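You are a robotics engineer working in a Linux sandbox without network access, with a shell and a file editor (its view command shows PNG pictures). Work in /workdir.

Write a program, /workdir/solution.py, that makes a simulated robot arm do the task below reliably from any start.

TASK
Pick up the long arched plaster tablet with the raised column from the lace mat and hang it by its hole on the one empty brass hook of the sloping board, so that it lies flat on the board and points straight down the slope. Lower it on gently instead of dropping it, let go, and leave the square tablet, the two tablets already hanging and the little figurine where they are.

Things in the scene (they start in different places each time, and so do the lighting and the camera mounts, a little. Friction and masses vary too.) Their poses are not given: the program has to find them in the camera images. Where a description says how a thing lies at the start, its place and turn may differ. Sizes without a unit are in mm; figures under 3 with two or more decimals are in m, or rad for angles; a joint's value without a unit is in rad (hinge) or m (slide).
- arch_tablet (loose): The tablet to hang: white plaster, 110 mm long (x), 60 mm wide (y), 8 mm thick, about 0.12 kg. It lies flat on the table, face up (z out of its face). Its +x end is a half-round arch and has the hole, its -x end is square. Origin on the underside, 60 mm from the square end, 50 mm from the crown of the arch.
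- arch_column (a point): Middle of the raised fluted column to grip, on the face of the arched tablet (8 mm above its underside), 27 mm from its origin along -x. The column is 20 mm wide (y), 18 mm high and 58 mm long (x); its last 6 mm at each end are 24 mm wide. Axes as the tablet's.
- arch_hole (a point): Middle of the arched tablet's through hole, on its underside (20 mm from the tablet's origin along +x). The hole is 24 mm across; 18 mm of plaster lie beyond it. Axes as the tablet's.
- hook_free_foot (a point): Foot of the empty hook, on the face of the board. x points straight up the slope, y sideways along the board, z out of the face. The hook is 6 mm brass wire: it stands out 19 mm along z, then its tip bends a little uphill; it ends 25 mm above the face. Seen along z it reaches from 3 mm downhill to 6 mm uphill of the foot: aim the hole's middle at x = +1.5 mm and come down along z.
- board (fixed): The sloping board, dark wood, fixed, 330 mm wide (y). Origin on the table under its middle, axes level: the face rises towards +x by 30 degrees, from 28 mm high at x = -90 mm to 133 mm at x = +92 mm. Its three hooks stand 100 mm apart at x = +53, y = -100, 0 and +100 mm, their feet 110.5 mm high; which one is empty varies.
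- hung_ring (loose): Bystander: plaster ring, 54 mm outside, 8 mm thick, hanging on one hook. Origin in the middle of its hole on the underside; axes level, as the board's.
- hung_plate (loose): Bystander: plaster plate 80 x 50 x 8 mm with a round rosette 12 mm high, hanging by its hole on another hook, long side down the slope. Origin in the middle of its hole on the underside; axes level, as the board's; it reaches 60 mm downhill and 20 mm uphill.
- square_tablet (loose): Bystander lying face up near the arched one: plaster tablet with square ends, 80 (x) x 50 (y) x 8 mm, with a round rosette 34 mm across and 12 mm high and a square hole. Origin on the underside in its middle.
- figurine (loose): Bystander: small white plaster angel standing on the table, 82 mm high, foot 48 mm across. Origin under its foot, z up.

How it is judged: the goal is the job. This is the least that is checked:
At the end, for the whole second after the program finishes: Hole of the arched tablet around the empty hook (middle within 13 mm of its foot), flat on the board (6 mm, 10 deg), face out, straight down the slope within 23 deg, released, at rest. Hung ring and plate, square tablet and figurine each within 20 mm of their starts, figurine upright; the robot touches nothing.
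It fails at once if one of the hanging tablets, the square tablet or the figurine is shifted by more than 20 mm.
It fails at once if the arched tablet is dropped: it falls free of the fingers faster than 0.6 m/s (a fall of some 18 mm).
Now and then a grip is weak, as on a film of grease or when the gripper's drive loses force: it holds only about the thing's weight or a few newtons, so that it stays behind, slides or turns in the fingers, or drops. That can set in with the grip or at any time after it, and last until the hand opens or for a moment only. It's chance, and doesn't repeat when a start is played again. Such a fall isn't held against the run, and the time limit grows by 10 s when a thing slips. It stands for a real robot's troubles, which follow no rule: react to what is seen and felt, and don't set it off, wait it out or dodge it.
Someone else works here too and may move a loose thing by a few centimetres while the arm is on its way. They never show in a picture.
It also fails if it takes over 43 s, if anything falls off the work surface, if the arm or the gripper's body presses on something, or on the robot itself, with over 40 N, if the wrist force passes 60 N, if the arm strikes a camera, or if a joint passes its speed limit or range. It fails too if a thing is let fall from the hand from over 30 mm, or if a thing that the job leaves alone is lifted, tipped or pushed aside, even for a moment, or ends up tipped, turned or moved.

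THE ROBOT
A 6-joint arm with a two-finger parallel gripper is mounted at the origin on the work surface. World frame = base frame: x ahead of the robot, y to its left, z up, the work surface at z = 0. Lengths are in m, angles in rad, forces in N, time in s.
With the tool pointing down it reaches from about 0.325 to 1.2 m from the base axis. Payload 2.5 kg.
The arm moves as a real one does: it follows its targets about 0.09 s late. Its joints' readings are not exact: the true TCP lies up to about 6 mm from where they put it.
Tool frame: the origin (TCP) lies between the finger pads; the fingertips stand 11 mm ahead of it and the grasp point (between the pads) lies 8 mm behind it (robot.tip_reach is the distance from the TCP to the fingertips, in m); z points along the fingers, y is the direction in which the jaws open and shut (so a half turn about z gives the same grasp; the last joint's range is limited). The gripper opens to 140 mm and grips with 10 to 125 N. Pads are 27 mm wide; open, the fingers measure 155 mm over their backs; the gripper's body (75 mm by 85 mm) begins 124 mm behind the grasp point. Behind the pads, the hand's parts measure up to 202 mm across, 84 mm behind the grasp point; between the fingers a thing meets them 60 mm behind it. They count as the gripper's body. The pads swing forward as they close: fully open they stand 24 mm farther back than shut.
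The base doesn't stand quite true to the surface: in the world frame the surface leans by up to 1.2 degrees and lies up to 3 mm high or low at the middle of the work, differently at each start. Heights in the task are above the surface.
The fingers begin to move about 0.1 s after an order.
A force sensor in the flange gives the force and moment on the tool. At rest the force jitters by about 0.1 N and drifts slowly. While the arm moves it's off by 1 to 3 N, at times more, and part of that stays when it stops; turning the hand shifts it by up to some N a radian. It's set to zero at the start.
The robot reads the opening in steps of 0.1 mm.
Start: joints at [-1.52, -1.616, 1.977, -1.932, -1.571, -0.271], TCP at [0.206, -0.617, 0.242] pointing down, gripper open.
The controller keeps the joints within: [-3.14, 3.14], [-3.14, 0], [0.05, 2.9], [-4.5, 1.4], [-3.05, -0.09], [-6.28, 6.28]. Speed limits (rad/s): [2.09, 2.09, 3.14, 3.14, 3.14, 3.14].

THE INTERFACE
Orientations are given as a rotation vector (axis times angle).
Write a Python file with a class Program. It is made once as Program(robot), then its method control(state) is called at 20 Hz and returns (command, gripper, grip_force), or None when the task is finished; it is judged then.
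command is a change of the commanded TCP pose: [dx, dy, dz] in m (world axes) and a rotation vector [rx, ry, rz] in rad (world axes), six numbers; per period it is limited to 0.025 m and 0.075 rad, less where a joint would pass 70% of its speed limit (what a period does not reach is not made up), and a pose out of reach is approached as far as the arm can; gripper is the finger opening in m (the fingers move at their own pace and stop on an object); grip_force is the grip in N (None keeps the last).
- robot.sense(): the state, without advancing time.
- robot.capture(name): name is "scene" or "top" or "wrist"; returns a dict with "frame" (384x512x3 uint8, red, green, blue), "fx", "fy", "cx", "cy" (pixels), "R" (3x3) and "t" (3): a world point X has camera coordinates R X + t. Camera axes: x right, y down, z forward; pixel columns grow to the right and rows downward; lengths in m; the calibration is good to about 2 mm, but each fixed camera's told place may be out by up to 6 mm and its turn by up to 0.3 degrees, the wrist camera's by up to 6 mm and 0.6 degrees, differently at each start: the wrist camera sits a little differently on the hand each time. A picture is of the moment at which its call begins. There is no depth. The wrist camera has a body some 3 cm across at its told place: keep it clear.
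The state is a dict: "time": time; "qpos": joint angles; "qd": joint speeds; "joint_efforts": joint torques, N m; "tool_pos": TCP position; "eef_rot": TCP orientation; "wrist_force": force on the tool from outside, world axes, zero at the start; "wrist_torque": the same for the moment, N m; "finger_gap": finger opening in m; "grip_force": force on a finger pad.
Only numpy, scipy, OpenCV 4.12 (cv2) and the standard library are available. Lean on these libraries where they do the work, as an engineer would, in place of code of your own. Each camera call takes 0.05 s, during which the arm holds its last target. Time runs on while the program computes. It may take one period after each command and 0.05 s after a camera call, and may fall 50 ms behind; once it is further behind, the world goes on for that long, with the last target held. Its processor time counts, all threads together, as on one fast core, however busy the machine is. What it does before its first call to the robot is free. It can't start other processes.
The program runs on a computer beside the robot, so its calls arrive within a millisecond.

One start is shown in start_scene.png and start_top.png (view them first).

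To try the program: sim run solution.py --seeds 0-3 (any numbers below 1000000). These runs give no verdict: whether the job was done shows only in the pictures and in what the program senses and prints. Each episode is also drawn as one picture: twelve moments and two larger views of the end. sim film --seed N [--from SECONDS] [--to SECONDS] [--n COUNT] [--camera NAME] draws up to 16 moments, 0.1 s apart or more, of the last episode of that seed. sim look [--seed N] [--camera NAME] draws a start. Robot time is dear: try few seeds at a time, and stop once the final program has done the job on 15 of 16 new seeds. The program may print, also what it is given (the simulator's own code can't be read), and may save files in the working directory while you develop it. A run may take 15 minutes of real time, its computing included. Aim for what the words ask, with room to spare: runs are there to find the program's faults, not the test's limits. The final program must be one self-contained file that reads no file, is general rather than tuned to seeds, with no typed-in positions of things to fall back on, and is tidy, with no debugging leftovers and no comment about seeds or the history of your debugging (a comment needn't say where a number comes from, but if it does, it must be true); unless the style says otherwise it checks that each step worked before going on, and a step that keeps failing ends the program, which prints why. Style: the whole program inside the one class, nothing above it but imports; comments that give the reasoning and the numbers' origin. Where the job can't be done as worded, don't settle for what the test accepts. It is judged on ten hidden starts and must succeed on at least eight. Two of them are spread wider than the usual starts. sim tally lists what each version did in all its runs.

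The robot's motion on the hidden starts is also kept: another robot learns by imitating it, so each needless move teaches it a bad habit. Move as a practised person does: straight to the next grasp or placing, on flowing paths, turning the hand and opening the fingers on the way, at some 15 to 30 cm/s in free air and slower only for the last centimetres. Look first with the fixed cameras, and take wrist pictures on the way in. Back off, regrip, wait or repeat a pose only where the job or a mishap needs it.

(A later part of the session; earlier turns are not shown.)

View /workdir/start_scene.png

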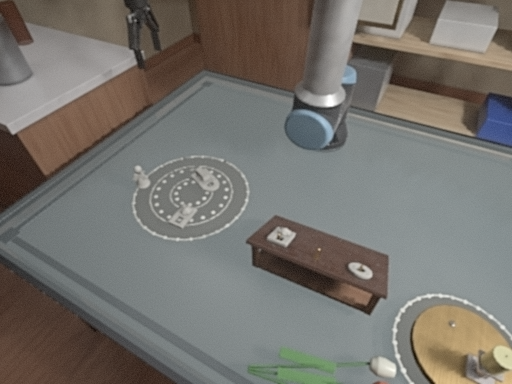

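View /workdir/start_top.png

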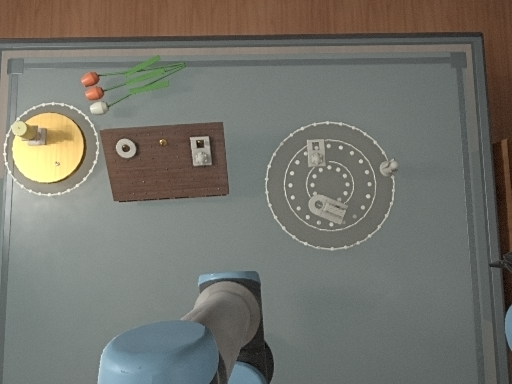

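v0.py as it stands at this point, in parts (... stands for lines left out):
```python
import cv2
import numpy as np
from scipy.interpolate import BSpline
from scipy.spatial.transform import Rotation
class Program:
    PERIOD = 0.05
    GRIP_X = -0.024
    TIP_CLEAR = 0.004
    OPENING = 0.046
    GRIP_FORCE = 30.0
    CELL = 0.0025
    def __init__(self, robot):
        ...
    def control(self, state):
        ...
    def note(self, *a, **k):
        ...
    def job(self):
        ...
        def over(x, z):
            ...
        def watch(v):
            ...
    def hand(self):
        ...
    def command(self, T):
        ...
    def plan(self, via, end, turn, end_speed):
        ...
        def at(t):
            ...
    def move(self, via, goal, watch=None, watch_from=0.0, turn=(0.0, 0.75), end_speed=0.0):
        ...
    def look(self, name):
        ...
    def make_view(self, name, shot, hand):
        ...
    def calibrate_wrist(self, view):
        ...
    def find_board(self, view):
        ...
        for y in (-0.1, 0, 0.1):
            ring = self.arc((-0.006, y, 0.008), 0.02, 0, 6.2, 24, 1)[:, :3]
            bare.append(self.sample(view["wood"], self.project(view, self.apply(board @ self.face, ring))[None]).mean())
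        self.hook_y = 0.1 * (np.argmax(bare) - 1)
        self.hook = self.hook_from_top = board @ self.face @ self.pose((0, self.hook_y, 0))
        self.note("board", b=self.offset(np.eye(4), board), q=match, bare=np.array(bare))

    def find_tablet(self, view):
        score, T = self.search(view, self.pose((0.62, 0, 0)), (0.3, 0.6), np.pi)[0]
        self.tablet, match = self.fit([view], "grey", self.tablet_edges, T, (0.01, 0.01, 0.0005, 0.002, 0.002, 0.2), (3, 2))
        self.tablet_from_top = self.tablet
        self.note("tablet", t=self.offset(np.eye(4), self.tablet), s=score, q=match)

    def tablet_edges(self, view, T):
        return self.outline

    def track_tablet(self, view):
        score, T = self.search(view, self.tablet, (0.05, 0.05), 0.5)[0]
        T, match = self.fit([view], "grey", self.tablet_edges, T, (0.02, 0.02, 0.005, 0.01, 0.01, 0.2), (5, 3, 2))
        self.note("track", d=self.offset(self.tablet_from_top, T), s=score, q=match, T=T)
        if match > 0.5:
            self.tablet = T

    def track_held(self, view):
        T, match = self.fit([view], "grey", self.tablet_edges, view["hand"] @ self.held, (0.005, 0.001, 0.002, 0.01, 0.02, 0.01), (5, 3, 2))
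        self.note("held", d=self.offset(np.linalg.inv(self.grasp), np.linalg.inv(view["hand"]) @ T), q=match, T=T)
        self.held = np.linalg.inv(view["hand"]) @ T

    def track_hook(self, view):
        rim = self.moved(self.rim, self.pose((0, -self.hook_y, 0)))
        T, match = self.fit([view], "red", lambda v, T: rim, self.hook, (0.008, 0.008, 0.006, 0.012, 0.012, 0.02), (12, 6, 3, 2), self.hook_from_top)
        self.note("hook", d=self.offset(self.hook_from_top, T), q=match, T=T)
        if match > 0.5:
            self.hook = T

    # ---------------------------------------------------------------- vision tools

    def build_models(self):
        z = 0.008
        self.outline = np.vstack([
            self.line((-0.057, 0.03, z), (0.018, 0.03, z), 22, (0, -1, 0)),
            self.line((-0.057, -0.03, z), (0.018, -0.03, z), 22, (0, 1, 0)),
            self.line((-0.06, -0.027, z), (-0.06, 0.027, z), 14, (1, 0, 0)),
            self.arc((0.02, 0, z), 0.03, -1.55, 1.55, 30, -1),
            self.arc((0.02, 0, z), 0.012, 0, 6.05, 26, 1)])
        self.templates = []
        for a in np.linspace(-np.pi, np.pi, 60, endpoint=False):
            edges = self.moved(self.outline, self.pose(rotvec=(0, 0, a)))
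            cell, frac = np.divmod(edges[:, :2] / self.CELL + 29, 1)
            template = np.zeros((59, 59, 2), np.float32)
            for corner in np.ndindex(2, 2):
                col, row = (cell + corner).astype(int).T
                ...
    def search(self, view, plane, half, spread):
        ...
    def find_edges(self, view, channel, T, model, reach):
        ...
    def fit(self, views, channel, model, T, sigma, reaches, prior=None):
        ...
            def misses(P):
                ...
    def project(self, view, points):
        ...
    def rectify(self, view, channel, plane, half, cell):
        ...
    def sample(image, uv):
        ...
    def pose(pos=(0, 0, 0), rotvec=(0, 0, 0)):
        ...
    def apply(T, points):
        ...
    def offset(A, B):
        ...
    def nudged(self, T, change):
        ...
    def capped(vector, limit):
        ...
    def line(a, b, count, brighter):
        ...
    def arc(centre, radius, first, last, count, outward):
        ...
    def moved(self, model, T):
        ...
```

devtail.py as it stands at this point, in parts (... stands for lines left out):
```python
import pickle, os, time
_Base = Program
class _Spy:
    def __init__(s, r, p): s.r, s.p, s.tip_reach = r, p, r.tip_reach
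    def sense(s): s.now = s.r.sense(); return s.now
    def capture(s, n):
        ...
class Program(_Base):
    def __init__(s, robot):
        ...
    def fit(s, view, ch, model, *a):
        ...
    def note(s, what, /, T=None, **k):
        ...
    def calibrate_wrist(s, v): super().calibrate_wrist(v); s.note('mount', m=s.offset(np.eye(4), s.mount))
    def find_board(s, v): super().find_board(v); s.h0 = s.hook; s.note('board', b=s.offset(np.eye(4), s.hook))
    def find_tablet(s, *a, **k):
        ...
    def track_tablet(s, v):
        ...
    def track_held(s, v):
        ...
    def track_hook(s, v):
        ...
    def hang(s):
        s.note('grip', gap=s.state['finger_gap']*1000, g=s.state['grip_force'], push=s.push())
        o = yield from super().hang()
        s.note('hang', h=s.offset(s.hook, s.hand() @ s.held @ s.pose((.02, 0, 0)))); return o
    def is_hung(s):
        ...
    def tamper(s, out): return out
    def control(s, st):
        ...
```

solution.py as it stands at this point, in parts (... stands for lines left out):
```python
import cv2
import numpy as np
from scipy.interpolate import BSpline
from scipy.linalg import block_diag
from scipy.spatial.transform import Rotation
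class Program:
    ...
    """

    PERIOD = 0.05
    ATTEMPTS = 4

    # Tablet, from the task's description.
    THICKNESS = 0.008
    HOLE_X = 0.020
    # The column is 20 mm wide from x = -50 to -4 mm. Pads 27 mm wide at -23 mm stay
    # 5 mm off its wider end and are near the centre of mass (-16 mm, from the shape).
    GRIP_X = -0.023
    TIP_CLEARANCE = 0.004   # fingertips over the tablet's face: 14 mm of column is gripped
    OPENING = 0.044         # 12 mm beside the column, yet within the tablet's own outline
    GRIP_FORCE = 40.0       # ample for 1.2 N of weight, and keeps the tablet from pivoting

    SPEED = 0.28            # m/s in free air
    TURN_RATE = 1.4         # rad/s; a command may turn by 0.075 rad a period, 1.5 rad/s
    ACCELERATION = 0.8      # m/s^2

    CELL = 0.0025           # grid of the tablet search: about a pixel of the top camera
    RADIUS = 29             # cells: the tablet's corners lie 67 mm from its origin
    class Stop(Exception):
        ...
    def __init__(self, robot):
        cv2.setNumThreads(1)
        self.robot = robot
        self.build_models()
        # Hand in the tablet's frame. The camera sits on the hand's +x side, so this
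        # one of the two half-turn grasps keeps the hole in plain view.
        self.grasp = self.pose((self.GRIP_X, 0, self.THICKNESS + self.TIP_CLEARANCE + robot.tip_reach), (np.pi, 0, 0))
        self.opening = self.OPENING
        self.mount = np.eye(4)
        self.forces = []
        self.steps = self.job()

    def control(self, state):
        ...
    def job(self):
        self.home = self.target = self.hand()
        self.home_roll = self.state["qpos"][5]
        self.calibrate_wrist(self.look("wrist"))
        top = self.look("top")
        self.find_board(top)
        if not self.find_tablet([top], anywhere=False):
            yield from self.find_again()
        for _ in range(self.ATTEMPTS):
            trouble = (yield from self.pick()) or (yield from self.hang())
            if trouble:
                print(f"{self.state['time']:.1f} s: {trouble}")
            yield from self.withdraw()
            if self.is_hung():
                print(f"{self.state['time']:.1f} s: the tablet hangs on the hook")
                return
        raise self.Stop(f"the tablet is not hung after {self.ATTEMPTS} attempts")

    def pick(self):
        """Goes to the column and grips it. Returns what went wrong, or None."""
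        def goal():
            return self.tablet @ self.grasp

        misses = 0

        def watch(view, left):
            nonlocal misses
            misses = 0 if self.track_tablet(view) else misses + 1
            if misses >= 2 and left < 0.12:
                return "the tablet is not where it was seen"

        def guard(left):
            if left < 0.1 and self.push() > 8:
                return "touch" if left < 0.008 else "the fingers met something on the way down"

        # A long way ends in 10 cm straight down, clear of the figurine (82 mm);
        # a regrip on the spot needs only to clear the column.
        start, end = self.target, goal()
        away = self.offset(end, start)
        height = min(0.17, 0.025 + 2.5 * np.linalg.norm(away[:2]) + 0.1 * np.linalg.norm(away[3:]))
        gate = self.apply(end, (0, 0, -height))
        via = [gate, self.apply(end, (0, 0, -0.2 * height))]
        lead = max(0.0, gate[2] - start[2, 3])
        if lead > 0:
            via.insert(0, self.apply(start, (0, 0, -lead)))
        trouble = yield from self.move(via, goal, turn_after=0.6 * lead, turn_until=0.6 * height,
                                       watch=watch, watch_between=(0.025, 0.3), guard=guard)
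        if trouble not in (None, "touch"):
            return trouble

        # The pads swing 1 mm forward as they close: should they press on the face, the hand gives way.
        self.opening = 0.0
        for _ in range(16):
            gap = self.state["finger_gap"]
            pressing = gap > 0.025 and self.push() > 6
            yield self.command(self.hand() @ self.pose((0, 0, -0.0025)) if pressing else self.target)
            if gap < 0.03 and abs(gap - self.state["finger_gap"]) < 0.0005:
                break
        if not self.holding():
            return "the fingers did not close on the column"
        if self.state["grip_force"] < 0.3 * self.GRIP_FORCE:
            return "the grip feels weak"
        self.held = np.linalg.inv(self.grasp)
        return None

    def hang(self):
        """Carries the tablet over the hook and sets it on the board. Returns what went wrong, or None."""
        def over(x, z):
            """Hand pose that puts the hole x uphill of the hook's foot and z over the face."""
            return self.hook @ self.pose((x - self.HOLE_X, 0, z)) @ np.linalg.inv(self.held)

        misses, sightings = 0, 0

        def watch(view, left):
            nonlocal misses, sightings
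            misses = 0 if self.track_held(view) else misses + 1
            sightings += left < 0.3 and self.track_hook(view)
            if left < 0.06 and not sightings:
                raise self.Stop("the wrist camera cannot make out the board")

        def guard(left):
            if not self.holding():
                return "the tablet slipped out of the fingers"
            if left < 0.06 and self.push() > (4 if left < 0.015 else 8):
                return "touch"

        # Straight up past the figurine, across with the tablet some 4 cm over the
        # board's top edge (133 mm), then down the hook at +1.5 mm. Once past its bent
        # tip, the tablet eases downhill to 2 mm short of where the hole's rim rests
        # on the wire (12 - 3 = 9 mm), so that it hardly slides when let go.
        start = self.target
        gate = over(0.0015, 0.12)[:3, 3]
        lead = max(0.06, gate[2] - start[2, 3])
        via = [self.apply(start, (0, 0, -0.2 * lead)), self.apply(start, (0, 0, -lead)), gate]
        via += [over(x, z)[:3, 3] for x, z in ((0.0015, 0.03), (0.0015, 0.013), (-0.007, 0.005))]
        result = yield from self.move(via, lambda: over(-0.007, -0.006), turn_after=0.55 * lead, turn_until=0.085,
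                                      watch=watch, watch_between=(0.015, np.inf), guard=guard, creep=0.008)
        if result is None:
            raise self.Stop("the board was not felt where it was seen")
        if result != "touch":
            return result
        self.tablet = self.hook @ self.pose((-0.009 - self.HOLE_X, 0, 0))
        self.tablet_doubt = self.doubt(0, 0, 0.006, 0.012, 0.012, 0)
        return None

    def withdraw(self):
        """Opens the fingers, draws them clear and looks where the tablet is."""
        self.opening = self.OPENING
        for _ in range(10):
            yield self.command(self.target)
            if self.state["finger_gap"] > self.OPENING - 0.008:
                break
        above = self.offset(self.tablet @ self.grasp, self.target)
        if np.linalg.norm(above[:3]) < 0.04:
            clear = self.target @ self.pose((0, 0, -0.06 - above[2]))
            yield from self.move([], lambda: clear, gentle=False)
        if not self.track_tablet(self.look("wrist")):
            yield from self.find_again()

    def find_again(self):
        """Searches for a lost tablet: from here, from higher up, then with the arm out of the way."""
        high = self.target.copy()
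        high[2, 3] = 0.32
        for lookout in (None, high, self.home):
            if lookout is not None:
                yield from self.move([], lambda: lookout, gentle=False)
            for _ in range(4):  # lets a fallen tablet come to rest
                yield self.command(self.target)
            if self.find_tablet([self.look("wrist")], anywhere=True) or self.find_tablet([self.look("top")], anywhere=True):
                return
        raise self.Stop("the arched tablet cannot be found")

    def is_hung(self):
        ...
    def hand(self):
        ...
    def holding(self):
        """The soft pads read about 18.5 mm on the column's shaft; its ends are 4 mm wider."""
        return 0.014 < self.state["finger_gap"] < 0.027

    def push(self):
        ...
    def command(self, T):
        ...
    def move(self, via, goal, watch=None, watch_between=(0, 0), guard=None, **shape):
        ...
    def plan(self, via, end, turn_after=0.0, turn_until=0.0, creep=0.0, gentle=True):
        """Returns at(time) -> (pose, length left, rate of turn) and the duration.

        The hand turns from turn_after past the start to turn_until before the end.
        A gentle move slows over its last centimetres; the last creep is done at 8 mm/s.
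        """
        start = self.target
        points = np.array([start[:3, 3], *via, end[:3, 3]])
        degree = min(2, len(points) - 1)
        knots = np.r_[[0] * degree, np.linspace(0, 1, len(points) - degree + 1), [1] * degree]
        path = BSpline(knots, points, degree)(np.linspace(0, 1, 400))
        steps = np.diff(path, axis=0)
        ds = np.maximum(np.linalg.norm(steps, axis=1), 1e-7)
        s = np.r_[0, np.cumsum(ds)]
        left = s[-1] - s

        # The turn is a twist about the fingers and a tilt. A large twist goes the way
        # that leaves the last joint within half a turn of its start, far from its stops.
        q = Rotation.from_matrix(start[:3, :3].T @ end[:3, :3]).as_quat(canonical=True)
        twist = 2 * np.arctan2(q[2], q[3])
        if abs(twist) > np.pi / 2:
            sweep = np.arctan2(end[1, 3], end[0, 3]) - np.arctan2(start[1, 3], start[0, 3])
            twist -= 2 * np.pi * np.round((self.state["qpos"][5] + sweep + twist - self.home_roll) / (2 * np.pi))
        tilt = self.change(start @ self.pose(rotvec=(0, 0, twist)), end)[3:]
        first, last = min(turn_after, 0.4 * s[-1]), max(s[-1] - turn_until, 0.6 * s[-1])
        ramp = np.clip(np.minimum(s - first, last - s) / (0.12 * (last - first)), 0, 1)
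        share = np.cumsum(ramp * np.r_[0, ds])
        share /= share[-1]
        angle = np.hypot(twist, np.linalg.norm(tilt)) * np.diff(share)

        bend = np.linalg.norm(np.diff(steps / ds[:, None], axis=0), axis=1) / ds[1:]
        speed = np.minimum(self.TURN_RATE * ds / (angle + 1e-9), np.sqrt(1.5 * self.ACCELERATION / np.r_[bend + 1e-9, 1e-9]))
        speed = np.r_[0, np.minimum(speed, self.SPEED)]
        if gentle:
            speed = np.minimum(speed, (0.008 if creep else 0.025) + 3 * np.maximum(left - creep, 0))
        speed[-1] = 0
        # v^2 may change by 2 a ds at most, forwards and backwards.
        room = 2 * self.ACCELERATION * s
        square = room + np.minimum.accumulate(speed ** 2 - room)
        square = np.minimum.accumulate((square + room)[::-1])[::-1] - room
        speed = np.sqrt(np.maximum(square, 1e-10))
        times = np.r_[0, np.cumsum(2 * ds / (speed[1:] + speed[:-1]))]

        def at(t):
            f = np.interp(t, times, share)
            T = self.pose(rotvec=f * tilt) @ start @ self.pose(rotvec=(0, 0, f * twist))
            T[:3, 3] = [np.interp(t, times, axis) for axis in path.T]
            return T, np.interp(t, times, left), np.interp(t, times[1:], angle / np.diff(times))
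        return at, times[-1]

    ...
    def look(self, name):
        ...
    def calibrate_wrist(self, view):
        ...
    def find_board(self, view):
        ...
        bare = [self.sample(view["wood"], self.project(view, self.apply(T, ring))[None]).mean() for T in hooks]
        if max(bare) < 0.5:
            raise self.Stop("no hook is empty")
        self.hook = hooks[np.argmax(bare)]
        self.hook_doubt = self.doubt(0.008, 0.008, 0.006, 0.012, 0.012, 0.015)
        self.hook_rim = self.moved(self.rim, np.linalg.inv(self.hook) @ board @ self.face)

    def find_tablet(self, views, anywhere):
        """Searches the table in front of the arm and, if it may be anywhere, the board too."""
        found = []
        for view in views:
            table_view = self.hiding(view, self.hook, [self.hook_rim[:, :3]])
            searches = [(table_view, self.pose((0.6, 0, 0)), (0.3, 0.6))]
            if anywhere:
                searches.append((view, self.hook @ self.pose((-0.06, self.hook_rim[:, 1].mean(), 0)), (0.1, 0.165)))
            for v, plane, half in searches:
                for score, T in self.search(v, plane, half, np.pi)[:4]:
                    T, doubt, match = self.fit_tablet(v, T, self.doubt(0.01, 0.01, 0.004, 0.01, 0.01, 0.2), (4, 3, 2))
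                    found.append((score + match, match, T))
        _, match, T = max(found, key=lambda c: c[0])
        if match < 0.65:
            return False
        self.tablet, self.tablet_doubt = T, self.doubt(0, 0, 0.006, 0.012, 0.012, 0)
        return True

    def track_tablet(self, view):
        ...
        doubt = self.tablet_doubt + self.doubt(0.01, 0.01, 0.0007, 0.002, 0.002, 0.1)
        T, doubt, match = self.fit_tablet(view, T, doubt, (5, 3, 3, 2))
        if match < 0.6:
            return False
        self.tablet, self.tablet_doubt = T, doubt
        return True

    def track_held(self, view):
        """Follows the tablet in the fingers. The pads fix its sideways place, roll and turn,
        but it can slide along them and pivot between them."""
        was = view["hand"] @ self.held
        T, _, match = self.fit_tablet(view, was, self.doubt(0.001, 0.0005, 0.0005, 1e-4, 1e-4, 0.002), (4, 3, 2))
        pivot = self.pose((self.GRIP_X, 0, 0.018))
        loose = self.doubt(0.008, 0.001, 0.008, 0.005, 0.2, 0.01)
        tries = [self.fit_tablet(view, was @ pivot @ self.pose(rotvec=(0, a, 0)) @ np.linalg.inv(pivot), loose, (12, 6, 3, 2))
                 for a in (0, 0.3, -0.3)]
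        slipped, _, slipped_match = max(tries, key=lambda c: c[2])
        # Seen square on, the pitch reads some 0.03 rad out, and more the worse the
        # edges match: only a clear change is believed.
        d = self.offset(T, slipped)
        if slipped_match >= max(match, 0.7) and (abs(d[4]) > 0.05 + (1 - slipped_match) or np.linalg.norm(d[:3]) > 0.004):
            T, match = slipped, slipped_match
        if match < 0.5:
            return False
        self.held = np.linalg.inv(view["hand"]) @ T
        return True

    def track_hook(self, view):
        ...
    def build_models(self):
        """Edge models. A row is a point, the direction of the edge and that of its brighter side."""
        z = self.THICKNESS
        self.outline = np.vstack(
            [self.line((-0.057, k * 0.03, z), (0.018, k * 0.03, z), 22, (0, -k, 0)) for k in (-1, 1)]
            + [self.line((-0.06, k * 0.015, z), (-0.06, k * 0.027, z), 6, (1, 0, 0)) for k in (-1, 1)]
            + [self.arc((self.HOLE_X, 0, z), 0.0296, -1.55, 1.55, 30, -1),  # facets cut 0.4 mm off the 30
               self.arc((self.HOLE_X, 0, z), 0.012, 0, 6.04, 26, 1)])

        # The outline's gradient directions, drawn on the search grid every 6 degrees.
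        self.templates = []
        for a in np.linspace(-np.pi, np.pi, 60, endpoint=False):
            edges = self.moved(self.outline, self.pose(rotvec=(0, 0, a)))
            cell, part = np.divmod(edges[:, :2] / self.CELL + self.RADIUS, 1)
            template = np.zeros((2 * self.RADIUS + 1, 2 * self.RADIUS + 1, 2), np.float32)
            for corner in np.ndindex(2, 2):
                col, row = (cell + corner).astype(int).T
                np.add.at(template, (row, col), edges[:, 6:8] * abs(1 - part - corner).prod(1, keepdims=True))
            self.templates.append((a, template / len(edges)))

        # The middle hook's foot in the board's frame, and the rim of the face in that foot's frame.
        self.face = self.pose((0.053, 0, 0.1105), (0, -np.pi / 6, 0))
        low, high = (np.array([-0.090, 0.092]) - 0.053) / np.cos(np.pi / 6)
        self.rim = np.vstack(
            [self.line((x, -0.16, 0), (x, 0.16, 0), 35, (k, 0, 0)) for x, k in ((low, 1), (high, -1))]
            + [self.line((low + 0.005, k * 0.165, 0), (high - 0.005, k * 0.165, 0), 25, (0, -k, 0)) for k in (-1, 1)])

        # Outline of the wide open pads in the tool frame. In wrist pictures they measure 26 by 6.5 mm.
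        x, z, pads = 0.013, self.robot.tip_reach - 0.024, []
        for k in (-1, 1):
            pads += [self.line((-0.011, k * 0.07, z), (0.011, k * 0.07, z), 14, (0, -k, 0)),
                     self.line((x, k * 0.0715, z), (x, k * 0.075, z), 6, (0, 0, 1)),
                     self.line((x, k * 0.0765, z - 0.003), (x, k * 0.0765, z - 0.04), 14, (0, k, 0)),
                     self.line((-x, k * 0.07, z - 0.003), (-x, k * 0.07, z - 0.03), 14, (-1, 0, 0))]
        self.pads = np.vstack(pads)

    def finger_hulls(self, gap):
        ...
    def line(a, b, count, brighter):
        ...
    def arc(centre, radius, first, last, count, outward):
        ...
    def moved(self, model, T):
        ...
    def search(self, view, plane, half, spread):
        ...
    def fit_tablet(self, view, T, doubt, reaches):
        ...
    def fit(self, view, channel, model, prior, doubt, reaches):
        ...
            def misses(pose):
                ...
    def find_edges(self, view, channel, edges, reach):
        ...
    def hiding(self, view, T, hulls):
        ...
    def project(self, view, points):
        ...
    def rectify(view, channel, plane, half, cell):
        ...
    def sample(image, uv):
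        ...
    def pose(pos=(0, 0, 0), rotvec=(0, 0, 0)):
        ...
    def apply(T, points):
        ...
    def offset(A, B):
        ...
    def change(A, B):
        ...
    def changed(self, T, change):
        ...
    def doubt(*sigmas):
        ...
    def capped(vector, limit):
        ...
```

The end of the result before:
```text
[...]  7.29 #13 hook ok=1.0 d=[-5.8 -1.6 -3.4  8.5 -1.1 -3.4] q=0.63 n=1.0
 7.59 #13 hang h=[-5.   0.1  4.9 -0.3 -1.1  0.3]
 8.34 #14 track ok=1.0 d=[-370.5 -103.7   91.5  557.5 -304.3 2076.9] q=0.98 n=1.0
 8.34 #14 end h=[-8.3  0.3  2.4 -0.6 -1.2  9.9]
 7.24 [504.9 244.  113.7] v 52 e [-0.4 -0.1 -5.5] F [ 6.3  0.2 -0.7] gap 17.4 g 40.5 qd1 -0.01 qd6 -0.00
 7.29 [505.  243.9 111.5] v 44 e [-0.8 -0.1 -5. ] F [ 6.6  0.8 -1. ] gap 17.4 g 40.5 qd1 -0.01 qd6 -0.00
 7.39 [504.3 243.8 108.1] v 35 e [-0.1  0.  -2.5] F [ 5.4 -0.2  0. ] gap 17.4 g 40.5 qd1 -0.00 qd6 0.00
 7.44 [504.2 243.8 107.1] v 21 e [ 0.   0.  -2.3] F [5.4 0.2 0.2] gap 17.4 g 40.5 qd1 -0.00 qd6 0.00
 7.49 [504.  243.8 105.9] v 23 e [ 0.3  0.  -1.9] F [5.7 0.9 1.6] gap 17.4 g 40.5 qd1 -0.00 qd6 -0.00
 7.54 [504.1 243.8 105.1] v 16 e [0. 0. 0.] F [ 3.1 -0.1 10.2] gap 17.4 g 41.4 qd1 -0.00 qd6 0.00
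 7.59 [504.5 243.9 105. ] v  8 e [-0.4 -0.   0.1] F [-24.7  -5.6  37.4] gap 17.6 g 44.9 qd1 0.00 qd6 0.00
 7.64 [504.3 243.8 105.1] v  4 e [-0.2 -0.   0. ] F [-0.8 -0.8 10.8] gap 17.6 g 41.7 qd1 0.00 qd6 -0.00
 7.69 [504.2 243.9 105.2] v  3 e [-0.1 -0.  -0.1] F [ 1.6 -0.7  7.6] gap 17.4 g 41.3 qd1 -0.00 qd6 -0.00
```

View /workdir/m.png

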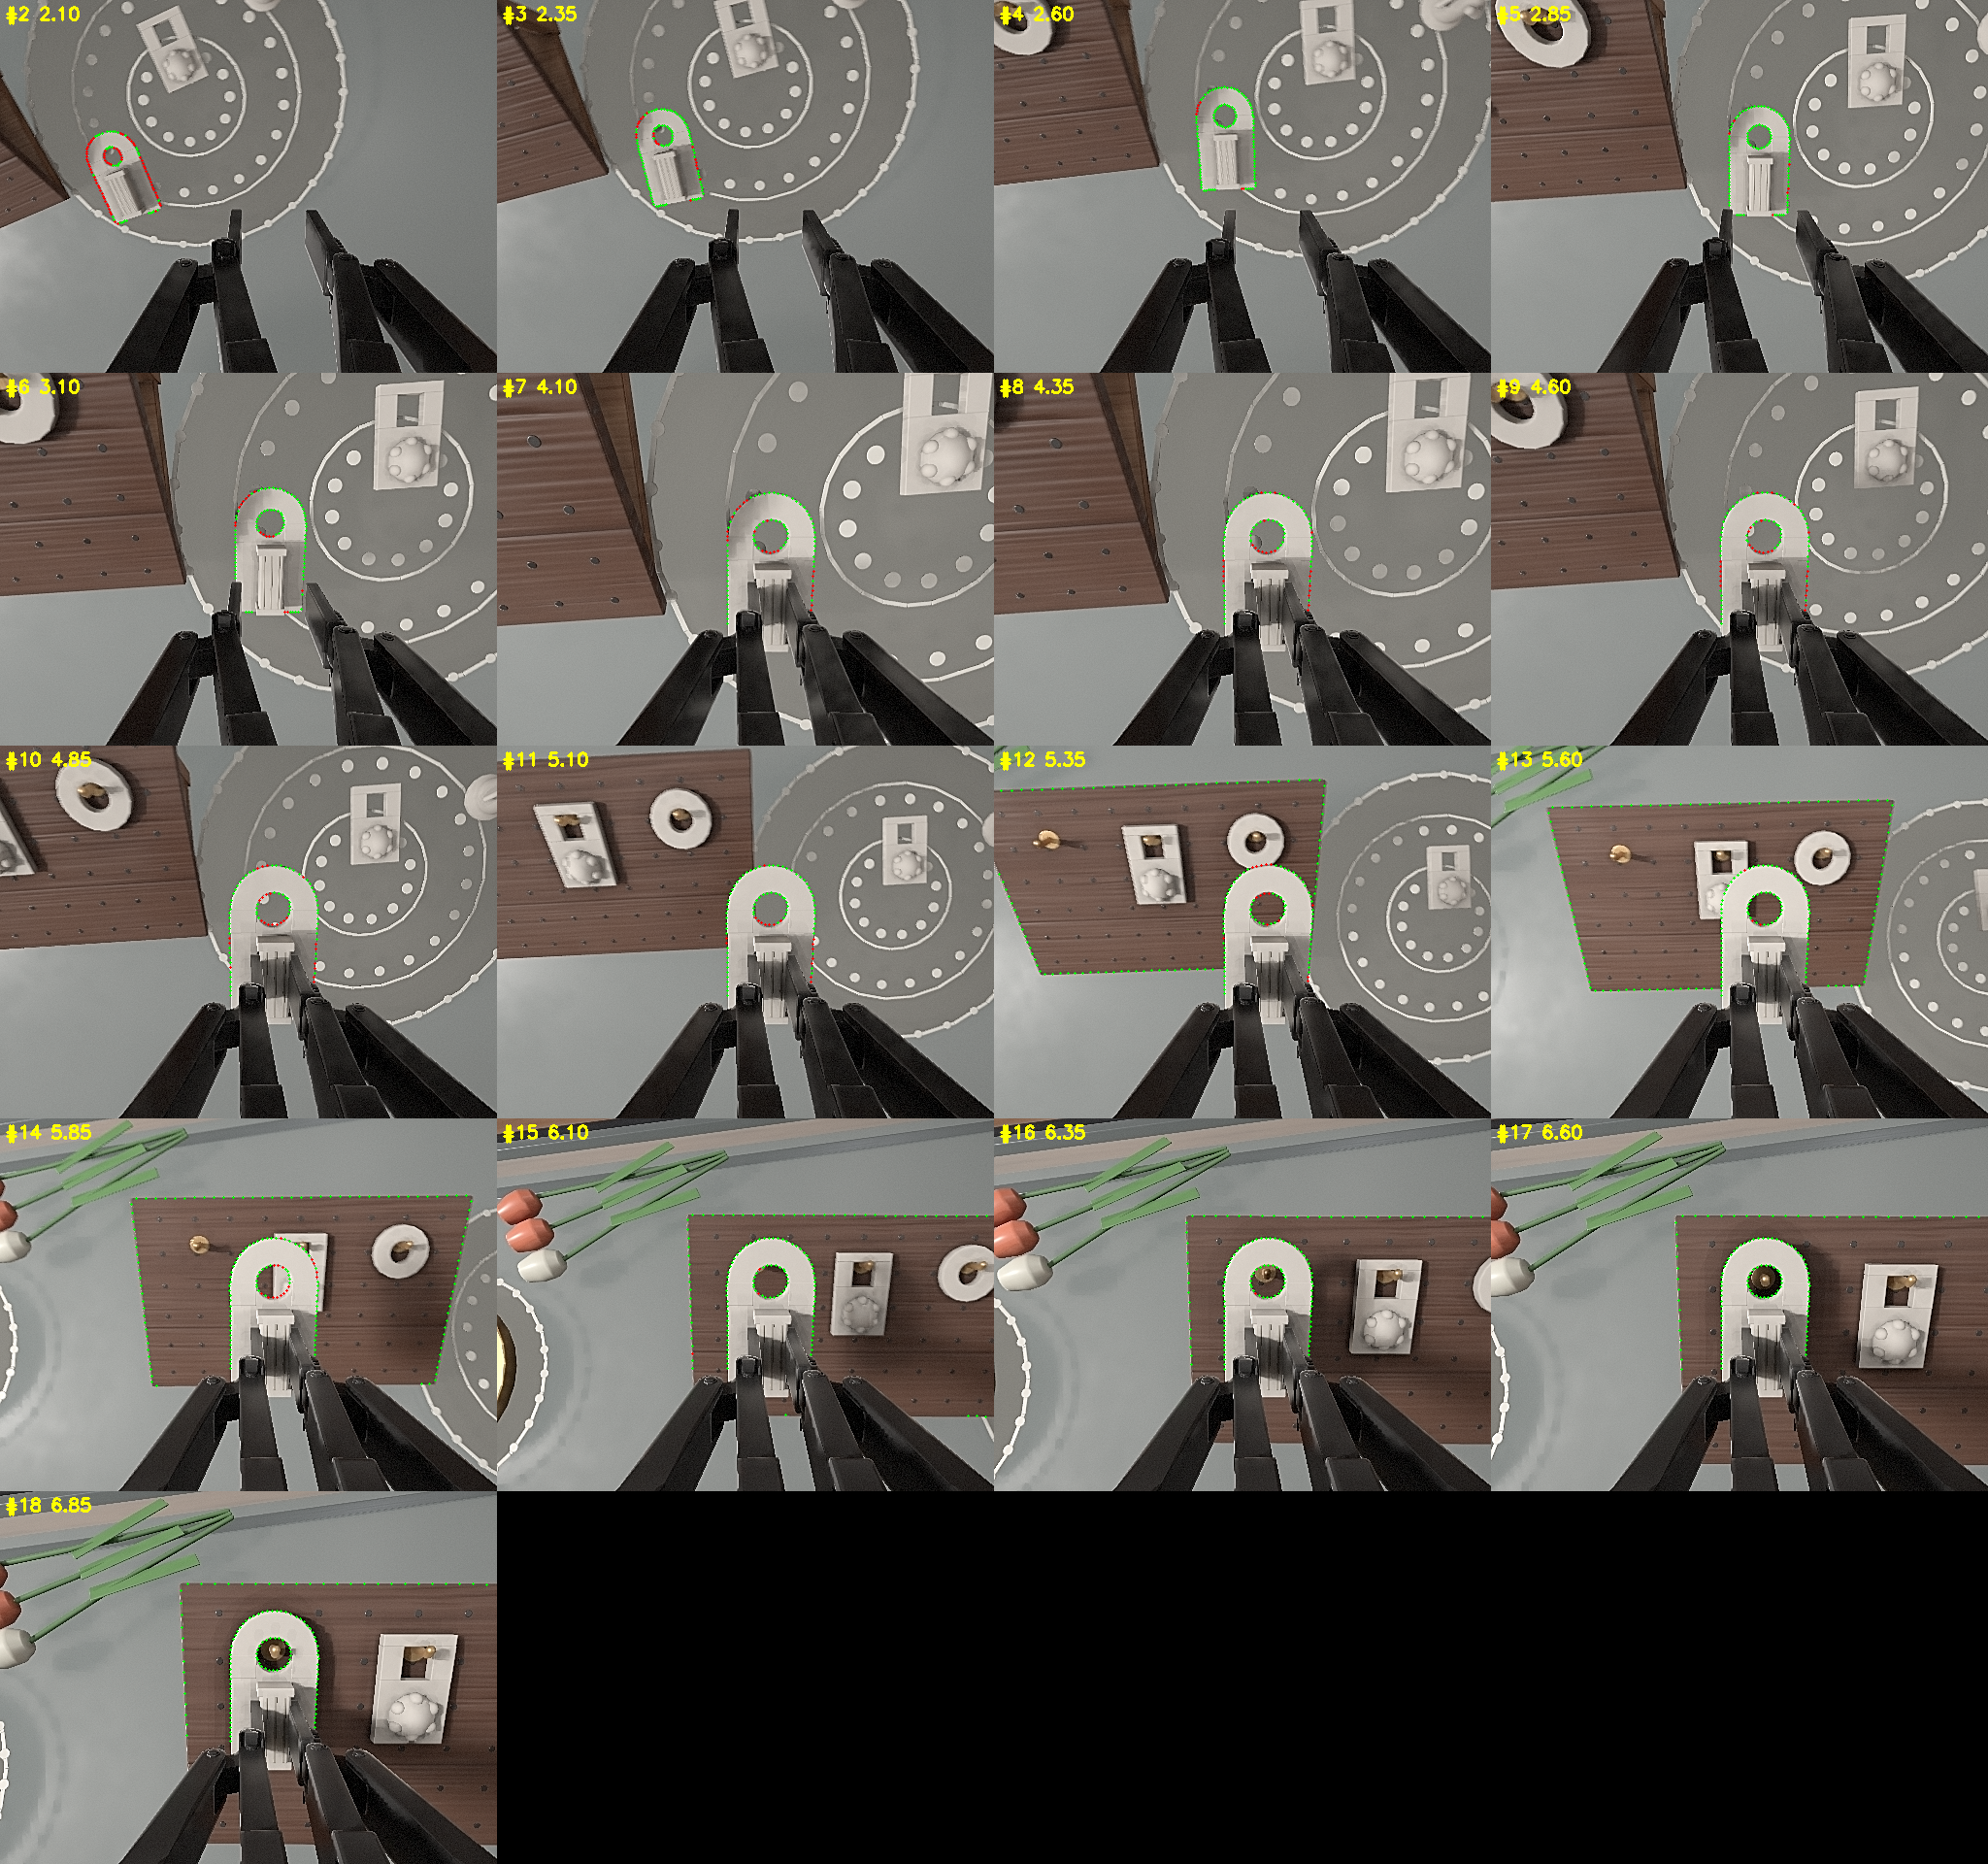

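```bash
cd /workdir; python3 show.py 7 s 6.8 7.3; python3 show.py 6 s 7.6 8.1;  python3 show.py 9 s 6.4 6.9; python3 show.py 5 s 4.7 5.3; python3 - <<'E'
import pickle,numpy as np,cv2
from scipy.spatial.transform import Rotation as R
np.set_printoptions(precision=2,suppress=True)
for n in (3,4,5,6,7,8,9,10):
    L=pickle.load(open('L/%03d.pkl'%n,'rb')); S=L['states']
    t=[k['time'] for k in L['notes'] if k['what']=='hang']; t=t[-1] if t else S[-1]['time']
    i=[j for j,s in enumerate(S) if s['time']==t][0]; Rm=R.from_rotvec(S[i]['eef_rot']).as_matrix()
    print(n,Rm.T@(S[i]['wrist_force']-S[i-4]['wrist_force']),Rm.T@(S[i]['wrist_torque']-S[i-4]['wrist_torque']))
a=pickle.load(open('L/007.pkl','rb'))['shots']
cv2.imwrite('m.png',np.hstack([cv2.resize(a[i]['shot']['frame'][40:200,0:200,::-1],None,fx=5,fy=5,interpolation=cv2.INTER_CUBIC) for i in (10,12)]))
E
```

View /workdir/m.png

```text
 6.80 [606.2 155.4 111.4] v 48 e [-0.6  0.1 -5. ] F [ 1.   2.  -1.3] gap 17.8 g 39.7 qd1 -0.00 qd6 0.00
 6.85 [606.  155.4 109.4] v 40 e [-0.3  0.1 -4.8] F [0.1 1.6 0. ] gap 17.8 g 39.7 qd1 0.00 qd6 0.00
 6.95 [605.4 155.5 106.3] v 32 e [ 0.4  0.  -2.6] F [-0.8  2.  -0.6] gap 17.8 g 39.7 qd1 0.00 qd6 0.00
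 7.00 [605.5 155.5 105.3] v 20 e [ 0.4  0.  -2.4] F [-0.3  1.7 -0.4] gap 17.8 g 39.7 qd1 0.00 qd6 -0.00
 7.05 [605.5 155.5 104.2] v 23 e [ 0.5 -0.  -1.9] F [-1.4  1.8  0. ] gap 17.8 g 39.8 qd1 0.00 qd6 -0.00
 7.10 [605.8 155.6 103.6] v 12 e [0. 0. 0.] F [-43.2   4.6  44.8] gap 18.0 g 45.5 qd1 0.00 qd6 -0.00
 7.62 [627.5 184.4 112. ] v 24 e [ 0.5 -0.  -2.1] F [-3.8 -1.4 -2.9] gap 17.0 g 46.4 qd1 -0.00 qd6 -0.00
 7.67 [627.5 184.4 111.1] v 20 e [ 0.5 -0.  -1.8] F [-3.3 -0.9 -2.5] gap 17.0 g 46.4 qd1 -0.00 qd6 0.00
 7.72 [627.6 184.4 110.2] v 18 e [ 0.6 -0.  -1.5] F [-3.5 -0.8 -1.8] gap 17.0 g 46.4 qd1 0.00 qd6 0.00
 7.77 [627.8 184.4 109.4] v 15 e [ 0.6 -0.  -1.2] F [-3.5 -0.9 -2.1] gap 17.0 g 46.4 qd1 -0.00 qd6 0.00
 7.82 [627.9 184.4 108.8] v 13 e [ 0.5 -0.  -1. ] F [-4.5 -0.8 -1.6] gap 17.0 g 46.5 qd1 -0.00 qd6 0.00
 7.87 [628.1 184.4 108.3] v 10 e [0. 0. 0.] F [-6.9 -0.4  0.9] gap 17.0 g 46.8 qd1 0.00 qd6 -0.00
 7.92 [628.2 184.4 108. ] v  7 e [-0.1 -0.   0.3] F [-8.5 -0.4  1.7] gap 17.0 g 47.0 qd1 -0.00 qd6 0.00
 7.97 [628.2 184.4 108.1] v  2 e [-0.1 -0.   0.2] F [-6.8 -0.6  1.8] gap 17.0 g 46.9 qd1 -0.00 qd6 -0.00
 8.02 [628.1 184.4 108.3] v  4 e [-0.  -0.   0.1] F [-6.1 -0.7  0.8] gap 17.0 g 46.8 qd1 -0.00 qd6 0.00
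 8.07 [628.1 184.4 108.3] v  1 e [-0. -0. -0.] F [-4.  -1.  -1.2] gap 27.0 g 0.0 qd1 -0.00 qd6 -0.00
 6.41 [609.2 -58.6 112. ] v 41 e [-0.3 -0.1 -4.6] F [-3.6  1.1 -1.4] gap 17.7 g 40.1 qd1 -0.01 qd6 -0.01
 6.51 [608.7 -58.5 109.1] v 30 e [ 0.4 -0.2 -2.5] F [-3.9  1.6 -0.9] gap 17.7 g 40.1 qd1 -0.01 qd6 -0.01
 6.56 [608.7 -58.6 108. ] v 21 e [ 0.4 -0.2 -2.3] F [-3.4  1.8 -0.9] gap 17.7 g 40.1 qd1 -0.01 qd6 -0.01
 6.61 [608.8 -58.6 107. ] v 21 e [ 0.5 -0.2 -1.9] F [-2.9  1.2 -0.2] gap 17.7 g 40.1 qd1 -0.01 qd6 -0.01
 6.66 [608.9 -58.6 106. ] v 19 e [ 0.6 -0.2 -1.5] F [-2.5  1.5 -0.6] gap 17.7 g 40.1 qd1 -0.00 qd6 -0.00
 6.71 [609.2 -58.7 105.5] v 12 e [0. 0. 0.] F [-33.9   8.1  31.8] gap 17.7 g 44.2 qd1 0.00 qd6 -0.00
 6.76 [609.4 -58.8 105.2] v  7 e [-0.2  0.1  0.3] F [-5.4  2.1  4.5] gap 17.7 g 41.3 qd1 -0.00 qd6 -0.00
 6.81 [609.3 -58.7 105.2] v  3 e [-0.1 -0.   0.3] F [-3.7  1.4 -0.7] gap 19.0 g 18.5 qd1 0.00 qd6 0.00
 6.86 [609.2 -58.7 105.3] v  4 e [ 0.  -0.1  0.2] F [-3.   1.8 -0.7] gap 19.2 g 14.3 qd1 0.00 qd6 -0.00
 4.76 [ 488.8 -220.3  203.3] v272 e [-2.1 36.5  5.3] F [-1.3 -5.2 -2.2] gap 17.7 g 40.6 qd1 0.15 qd6 -0.15
 4.81 [ 488.2 -207.7  205.6] v258 e [-2.3 37.7  4.4] F [-3.5 -2.  -2.3] gap 17.7 g 40.6 qd1 0.25 qd6 -0.22
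 4.86 [ 487.4 -192.7  207.7] v302 e [-2.6 43.7  3.8] F [-4.2  0.5 -0.2] gap 17.7 g 40.6 qd1 0.26 qd6 -0.19
 4.91 [ 486.5 -178.   209.3] v296 e [-3.  50.   3.1] F [-2.5 -3.  -3.9] gap 17.7 g 40.5 qd1 0.31 qd6 -0.17
 5.01 [ 484.7 -150.9  211.1] v272 e [-2.  36.8  1.5] F [-2.4 -6.3 -2.9] gap 19.3 g 11.4 qd1 0.22 qd6 -0.08
 5.06 [ 484.3 -138.1  212.1] v257 e [-2.3 38.   0.8] F [-1.9 -1.2 -0.8] gap 17.1 g 46.3 qd1 0.36 qd6 -0.09
 5.11 [ 483.4 -123.   212.5] v302 e [-2.6 43.9  0.3] F [-2.1  0.7 -1.8] gap 17.1 g 46.4 qd1 0.38 qd6 -0.06
 5.16 [ 482.5 -108.2  212.7] v297 e [-3.7 49.8 -0.1] F [ 0.5 -5.3 -0.2] gap 17.1 g 46.4 qd1 0.45 qd6 -0.03
 5.26 [480.7 -81.1 212.6] v272 e [-3.1 36.6 -0.1] F [ 2.  -7.6 -2.4] gap 17.1 g 46.3 qd1 0.20 qd6 -0.05
3 [  8.11   1.71 -22.15] [-0.71  2.1  -0.04]
4 [ -0.89  -2.29 -14.87] [ 0.79 -0.74  0.07]
5 [  4.92  -3.44 -22.25] [0.86 1.13 0.03]
6 [-2.4  -0.2  -5.52] [ 0.03 -0.12  0.  ]
7 [-15.18   3.77 -60.41] [-1.63 -4.61 -0.03]
8 [-13.15   2.65 -43.68] [-0.46 -4.    0.02]
9 [ 0.94 -0.13 -5.73] [0.2  0.27 0.03]
10 [ -7.64   1.71 -47.62] [-0.98 -3.5   0.03]
```

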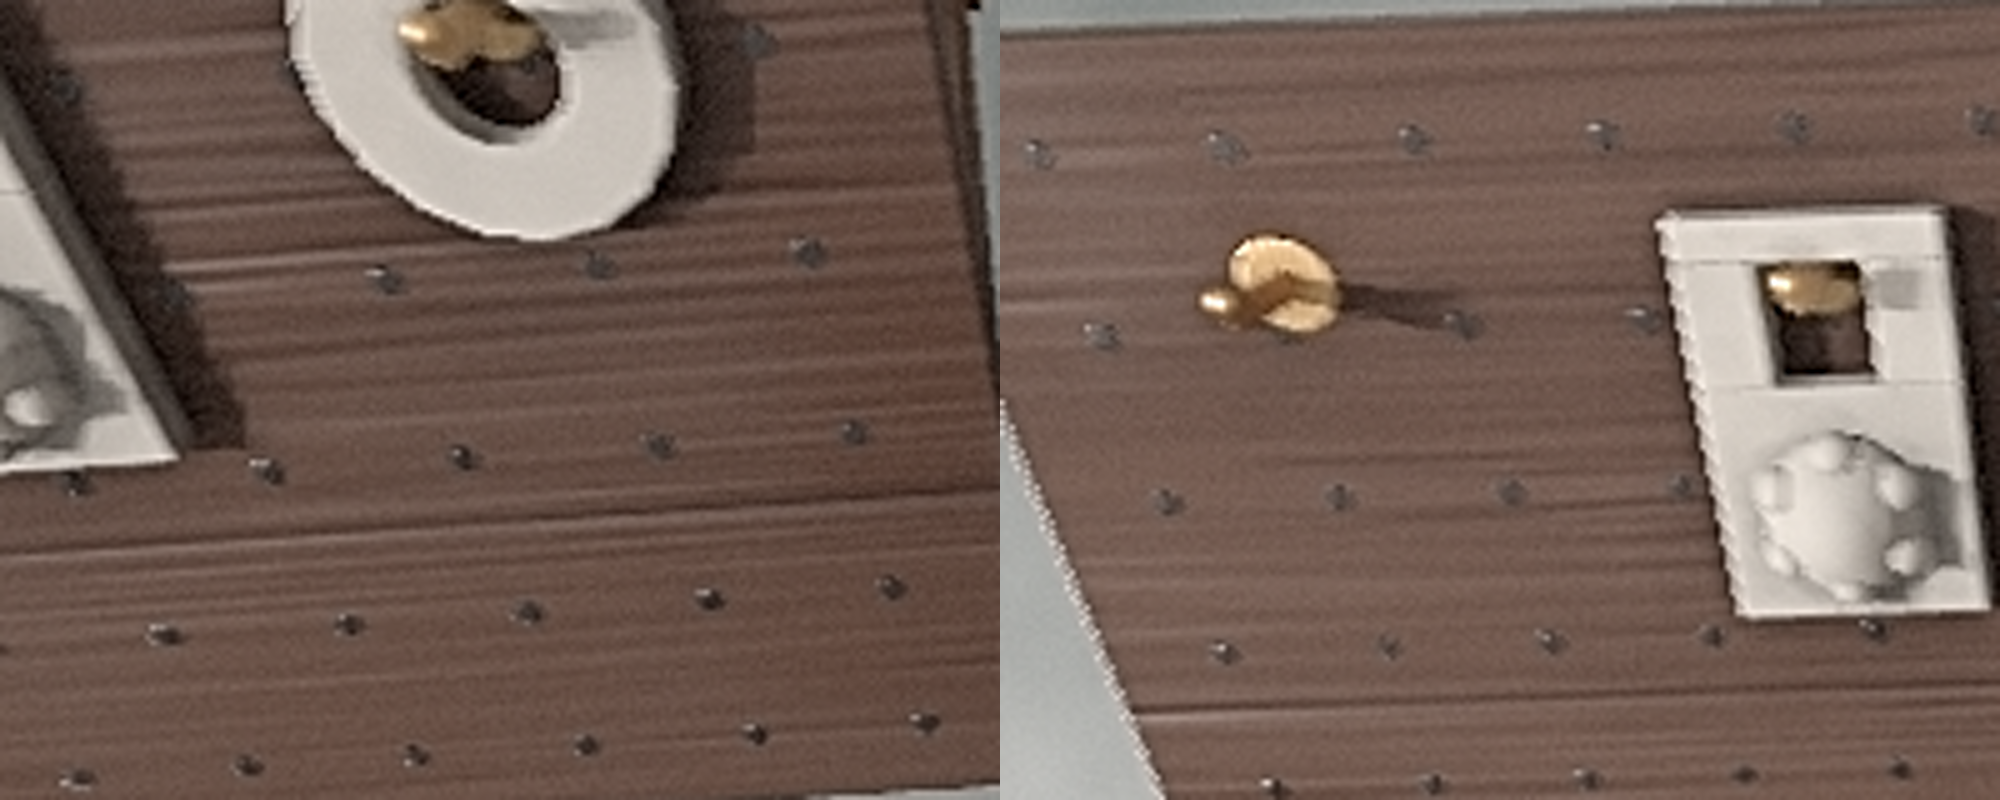

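```bash
cd /workdir; python3 - <<'E'
s=open('solution.py').read()
def rep(a,b):
    global s
    assert s.count(a)==1,a
    s=s.replace(a,b)
def between(a,b,new):
    global s
    s=s[:s.index(a)]+new+s[s.index(b):]
rep("GRIP_FORCE = 40.0       # ample for 1.2 N of weight, and keeps the tablet from pivoting","GRIP_FORCE = 20.0       # ample for 1.2 N of weight, yet the tablet gives way if it is knocked")
rep("""        self.forces = []
""","""        self.forces = []
        self.fallen = False
""")
rep("""        if not self.find_tablet([top], anywhere=False):""","        if not self.find_tablet(top):")
rep("yield from self.withdraw()","yield from self.withdraw(0.035 if trouble else 0.06)")
rep("""        away = self.offset(end, start)
""","""        if np.hypot(*end[:2, 3]) < 0.32:
            raise self.Stop("the tablet lies too near the base to be reached")
        away = self.offset(end, start)
""")
rep("0.3 * self.GRIP_FORCE","0.5 * self.GRIP_FORCE")
between("        misses, sightings = 0, 0","    def withdraw",'''        misses, sightings = 0, 0

        def watch(view, left):
            nonlocal misses, sightings
            misses = 0 if self.track_held(view) else misses + 1
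            sightings += left < 0.3 and self.track_hook(view)
            if left < 0.06 and (misses >= 3 or not sightings):
                raise self.Stop("the wrist camera cannot make out both the held tablet and the board")

        def guard(left):
            if not self.holding():
                return "lost"
            if left < 0.06 and self.push() > (4 if left < 0.015 else 8):
                return "touch"

        # Straight up past the figurine, then across with the tablet some 4 cm over
        # the board's top edge (133 mm).
        start = self.target
        gate = over(0.0015, 0.10)[:3, 3]
        lead = max(0.06, gate[2] - start[2, 3])
        via = [self.apply(start, (0, 0, -0.35 * lead)), self.apply(start, (0, 0, -lead)), gate]
        for _ in range(3):
            # Down the hook at +1.5 mm. Once past its bent tip, the tablet eases downhill to 2 mm
            # short of where the hole's rim rests on the wire, so that it hardly slides when let
            # go. The path ends 6 mm inside the board: the touch stops it.
            via += [over(x, z)[:3, 3] for x, z in ((0.0015, 0.03), (0.0015, 0.013), (self.REST_X + 0.002, 0.005))]
            ending = yield from self.move(via, lambda: over(self.REST_X + 0.002, -0.006), turn_after=0.6 * lead,
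                                          turn_until=0.075, creep=0.008, watch=watch, watch_between=(0.012, np.inf), guard=guard)
            if ending != "lost":
                watch(self.look("wrist"), 0)
            hole = self.offset(self.hook, self.hand() @ self.held @ self.pose((self.HOLE_X, 0, 0)))
            if np.hypot(hole[0], hole[1]) < 0.02 and hole[2] < 0.06:
                self.lay(self.hook @ self.pose((self.REST_X - self.HOLE_X, 0, 0)))
            if ending == "lost":
                self.fallen = True
                return "the tablet slipped out of the fingers"
            if np.hypot(hole[0], hole[1]) < 0.012 and hole[2] < 0.007:
                return None
            # Stopped short, on the hook's tip perhaps: back out, line up and come down again.
            via, lead = [], 0.0
            yield from self.move([self.apply(self.target, (0, 0, -0.03))], lambda: over(0.0015, 0.055), gentle=False)
        raise self.Stop("the tablet does not go down over the hook")

''')
rep("    HOLE_X = 0.020\n","    HOLE_X = 0.020\n    REST_X = -0.009         # hole's middle from the hook's foot when hung: 12 mm of radius less 3 of wire\n")
rep("def withdraw(self):","def withdraw(self, height):")
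rep("draws them clear and looks","draws them back to this height over the grasp and looks")
rep("""        if np.linalg.norm(above[:3]) < 0.04:
            clear = self.target @ self.pose((0, 0, -0.06 - above[2]))""","""        if np.hypot(above[0], above[1]) < 0.08 and -above[2] < height - 0.005:
            clear = self.target @ self.pose((0, 0, -height - above[2]))""")
rep("""self.find_tablet([self.look("wrist")], anywhere=True) or self.find_tablet([self.look("top")], anywhere=True)""","""self.find_tablet(self.look("wrist")) or self.find_tablet(self.look("top"))""")
between("    def find_tablet","    def track_held",'''    def find_tablet(self, view):
        """Searches the table within the arm's reach and, after a fall, the face of the board too."""
        searches = [(self.hiding(view, self.hook, [self.hook_rim[:, :3]]), self.pose((0.6, 0, 0)), (0.33, 0.6))]
        if self.fallen:
            searches.append((view, self.hook @ self.pose((-0.06, self.hook_rim[:, 1].mean(), 0)), (0.12, 0.165)))
        found = []
        for masked, plane, half in searches:
            for score, T in self.search(masked, plane, half, np.pi)[:4]:
                T, _, match = self.fit_lying(masked, T, self.doubt(0.01, 0.01, 0.004, 0.01, 0.01, 0.2))
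                found.append((score + match, match, T))
        # The tablet matches 0.9 or so; the square one and other lookalikes stay near 0.5.
        _, match, T = max(found, key=lambda c: c[0])
        if match >= 0.65:
            self.lay(T)
        return match >= 0.65

    def lay(self, T):
        """Takes T as the lying tablet's pose, its height and lean as unsure as the work surface's."""
        self.tablet, self.tablet_doubt = T, self.doubt(0, 0, 0.006, 0.012, 0.012, 0)

    def track_tablet(self, view):
        """Follows the lying tablet. It may be pushed some centimetres at any time, so place
        and turn are searched afresh; only height and lean carry over from earlier pictures."""
        _, T = self.search(view, self.tablet, (0.07, 0.07), 0.75)[0]
        T, doubt, match = self.fit_lying(view, T, self.tablet_doubt + self.doubt(0.01, 0.01, 0.0007, 0.002, 0.002, 0.1))
        if match < 0.65:
            return False
        self.tablet, self.tablet_doubt = T, doubt
        return True

    def fit_lying(self, view, T, doubt):
        """A fallen tablet may lean on something; that is believed only if it fits clearly better."""
        flat = self.fit_tablet(view, T, doubt, (5, 3, 3, 2))
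        if self.fallen and flat[2] < 0.85:
            leaning = self.fit_tablet(view, T, self.doubt(0.01, 0.01, 0.02, 0.2, 0.2, 0.1), (10, 8, 5, 3, 2))
            if leaning[2] > max(0.8, flat[2] + 0.1):
                return leaning
        return flat

''')
rep("for a in (0, 0.3, -0.3)]","for a in ((0,) if match > 0.9 else (0, 0.3, -0.3, 0.6, -0.6))]")
rep("the last creep is done at 8 mm/s.","the last creep is done at 5 mm/s,\n        for arm and board are so stiff that a touch at 20 mm/s can peak near the wrist's 60 N.")
rep("(0.008 if creep else 0.025)","(0.005 if creep else 0.025)")
rep("""        self.rim = np.vstack(
            [self.line((x, -0.16, 0), (x, 0.16, 0), 35, (k, 0, 0)) for x, k in ((low, 1), (high, -1))]
            + [self.line((low + 0.005, k * 0.165, 0), (high - 0.005, k * 0.165, 0), 25, (0, -k, 0)) for k in (-1, 1)])
""","""        z = -0.003  # the face is felt about 3 mm above the rim as it is seen
        self.rim = np.vstack(
            [self.line((x, -0.16, z), (x, 0.16, z), 35, (k, 0, 0)) for x, k in ((low, 1), (high, -1))]
            + [self.line((low + 0.005, k * 0.165, z), (high - 0.005, k * 0.165, z), 25, (0, -k, 0)) for k in (-1, 1)])
""")
rep("""The soft pads read about 18.5 mm on the column's shaft; its ends are 4 mm wider.""","The column is 20 mm wide, 24 at its ends, and the soft pads give by a millimetre or two.")
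open('solution.py','w').write(s)
s=open('devtail.py').read()
rep("""        o = yield from super().hang()
        s.note('hang', ""","""        i = len(s.log['states'])
        o = yield from super().hang()
        s.note('hang', gmin=min(x['grip_force'] for x in s.log['states'][i:]), held=s.offset(np.linalg.inv(s.grasp), s.held)[[0, 2, 4]], """)
open('devtail.py','w').write(s)
E
cat solution.py devtail.py > dev.py; sim run dev.py --seeds 2,8,9,10,11,12,13,14 | grep -v drawn | sed 's/(forces.*limit)//'
```

```text
seed 2: ran (9.65 s, 0.5 s of it while the program computed)
  peaks : {'wrist_N': 9.86, 'joint_speed': 0.43}; upsets: ['arch_tablet was moved 19 mm at 2.5 s']
  printed:
    8.3 s: the tablet hangs on the hook
    log 13
    4.10 grip gap=18.9 g=20.5 push=0.8
    7.50 hang gmin=20.2 held=[0.3 0.7 0. ] h=[-6.5  0.3  1.8 -0.1 -0.3 -0.2]
    8.30 end h=[-8.8  0.3  1.9 -0.1  0.1  2.6]
seed 8: ran (10.46 s, 0.51 s of it while the program computed)
  peaks : {'wrist_N': 5.93, 'joint_speed': 0.4}; upsets: ['arch_tablet was moved 16 mm at 2.6 s']
  printed:
    9.1 s: the tablet hangs on the hook
    log 12
    4.26 grip gap=18.8 g=20.7 push=1.2
    8.31 hang gmin=20.4 held=[ 0.1 -4.3  8.2] h=[-6.8  0.2 -0.  -0.3  0.1  0.2]
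    9.11 end h=[-8.4  0.3 -0.6  0.5 -1.4  4.6]
seed 9: ran (10.22 s, 0.52 s of it while the program computed)
  peaks : {'wrist_N': 6.74, 'joint_speed': 0.43}; upsets: ['arch_tablet was moved 22 mm at 2.6 s']
  printed:
    8.9 s: the tablet hangs on the hook
    log 14
    4.37 grip gap=18.9 g=20.4 push=0.6
    8.07 hang gmin=19.7 held=[-1.  -3.1 82.6] h=[-6.2 -0.2  2.1  1.1 -0.6  0.7]
    8.87 end h=[-7.9 -0.4 -0.8 -0.5  0.1  4.4]
seed 10: ran (10.08 s, 0.53 s of it while the program computed)
  peaks : {'wrist_N': 5.95, 'joint_speed': 0.44}
  printed:
    8.7 s: the tablet hangs on the hook
    log 11
    3.68 grip gap=18.9 g=20.3 push=1.4
    7.93 hang gmin=20.1 held=[ 0.5 -0.5  0. ] h=[-6.5  0.1  1.5 -0.1  0.2 -0.1]
    8.73 end h=[-8.7  0.1  0.1  1.8 -2.1  6.9]
seed 11: ran (10.57 s, 0.53 s of it while the program computed)
  peaks : {'wrist_N': 6.28, 'joint_speed': 0.6}
  printed:
    9.2 s: the tablet hangs on the hook
    log 17
    3.83 grip gap=18.9 g=20.7 push=0.4
    8.43 hang gmin=19.8 held=[-1.4 -3.9 98.8] h=[-6.3  0.1  1.6 -1.2 -1.5  1.1]
    9.22 end h=[-8.4  0.1 -0.4 -1.1  0.1  5.8]
seed 12: ran (10.61 s, 0.51 s of it while the program computed)
  peaks : {'wrist_N': 5.58, 'joint_speed': 0.58}
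  printed:
    9.3 s: the tablet hangs on the hook
    log 15
    4.21 grip gap=18.9 g=20.4 push=1.4
    8.46 hang gmin=20.2 held=[0.1 0.1 0. ] h=[-6.6 -0.1  0.2  0.7 -1.2 -0.5]
    9.26 end h=[-8.3  0.4 -0.1  0.4 -2.6 -2.5]
seed 13: ran (10.52 s, 0.47 s of it while the program computed)
  peaks : {'wrist_N': 10.3, 'joint_speed': 0.55}; upsets: ['arch_tablet was moved 32 mm at 1.9 s']
  printed:
    9.2 s: the tablet hangs on the hook
    log 16
    3.92 grip gap=18.9 g=20.5 push=0.9
    8.38 hang gmin=20.3 held=[0.3 0.3 0. ] h=[-6.8  0.1  0.2 -0.6  0.3  0.3]
    9.18 end h=[-8.3  0.1 -0.1  0.3 -0.3  1.5]
seed 14: ran (9.93 s, 0.43 s of it while the program computed)
  peaks : {'wrist_N': 30.7, 'joint_speed': 0.45}
  printed:
    8.6 s: the tablet hangs on the hook
    log 18
    4.08 grip gap=18.9 g=20.4 push=1.6
    7.78 hang gmin=20.1 held=[0.1 1.1 0. ] h=[-6.5 -0.   1.4 -0.4  0.3  0.3]
    8.58 end h=[-8.2  0.2  1.2 -1.4 -0.8 -2. ]
8 run
```

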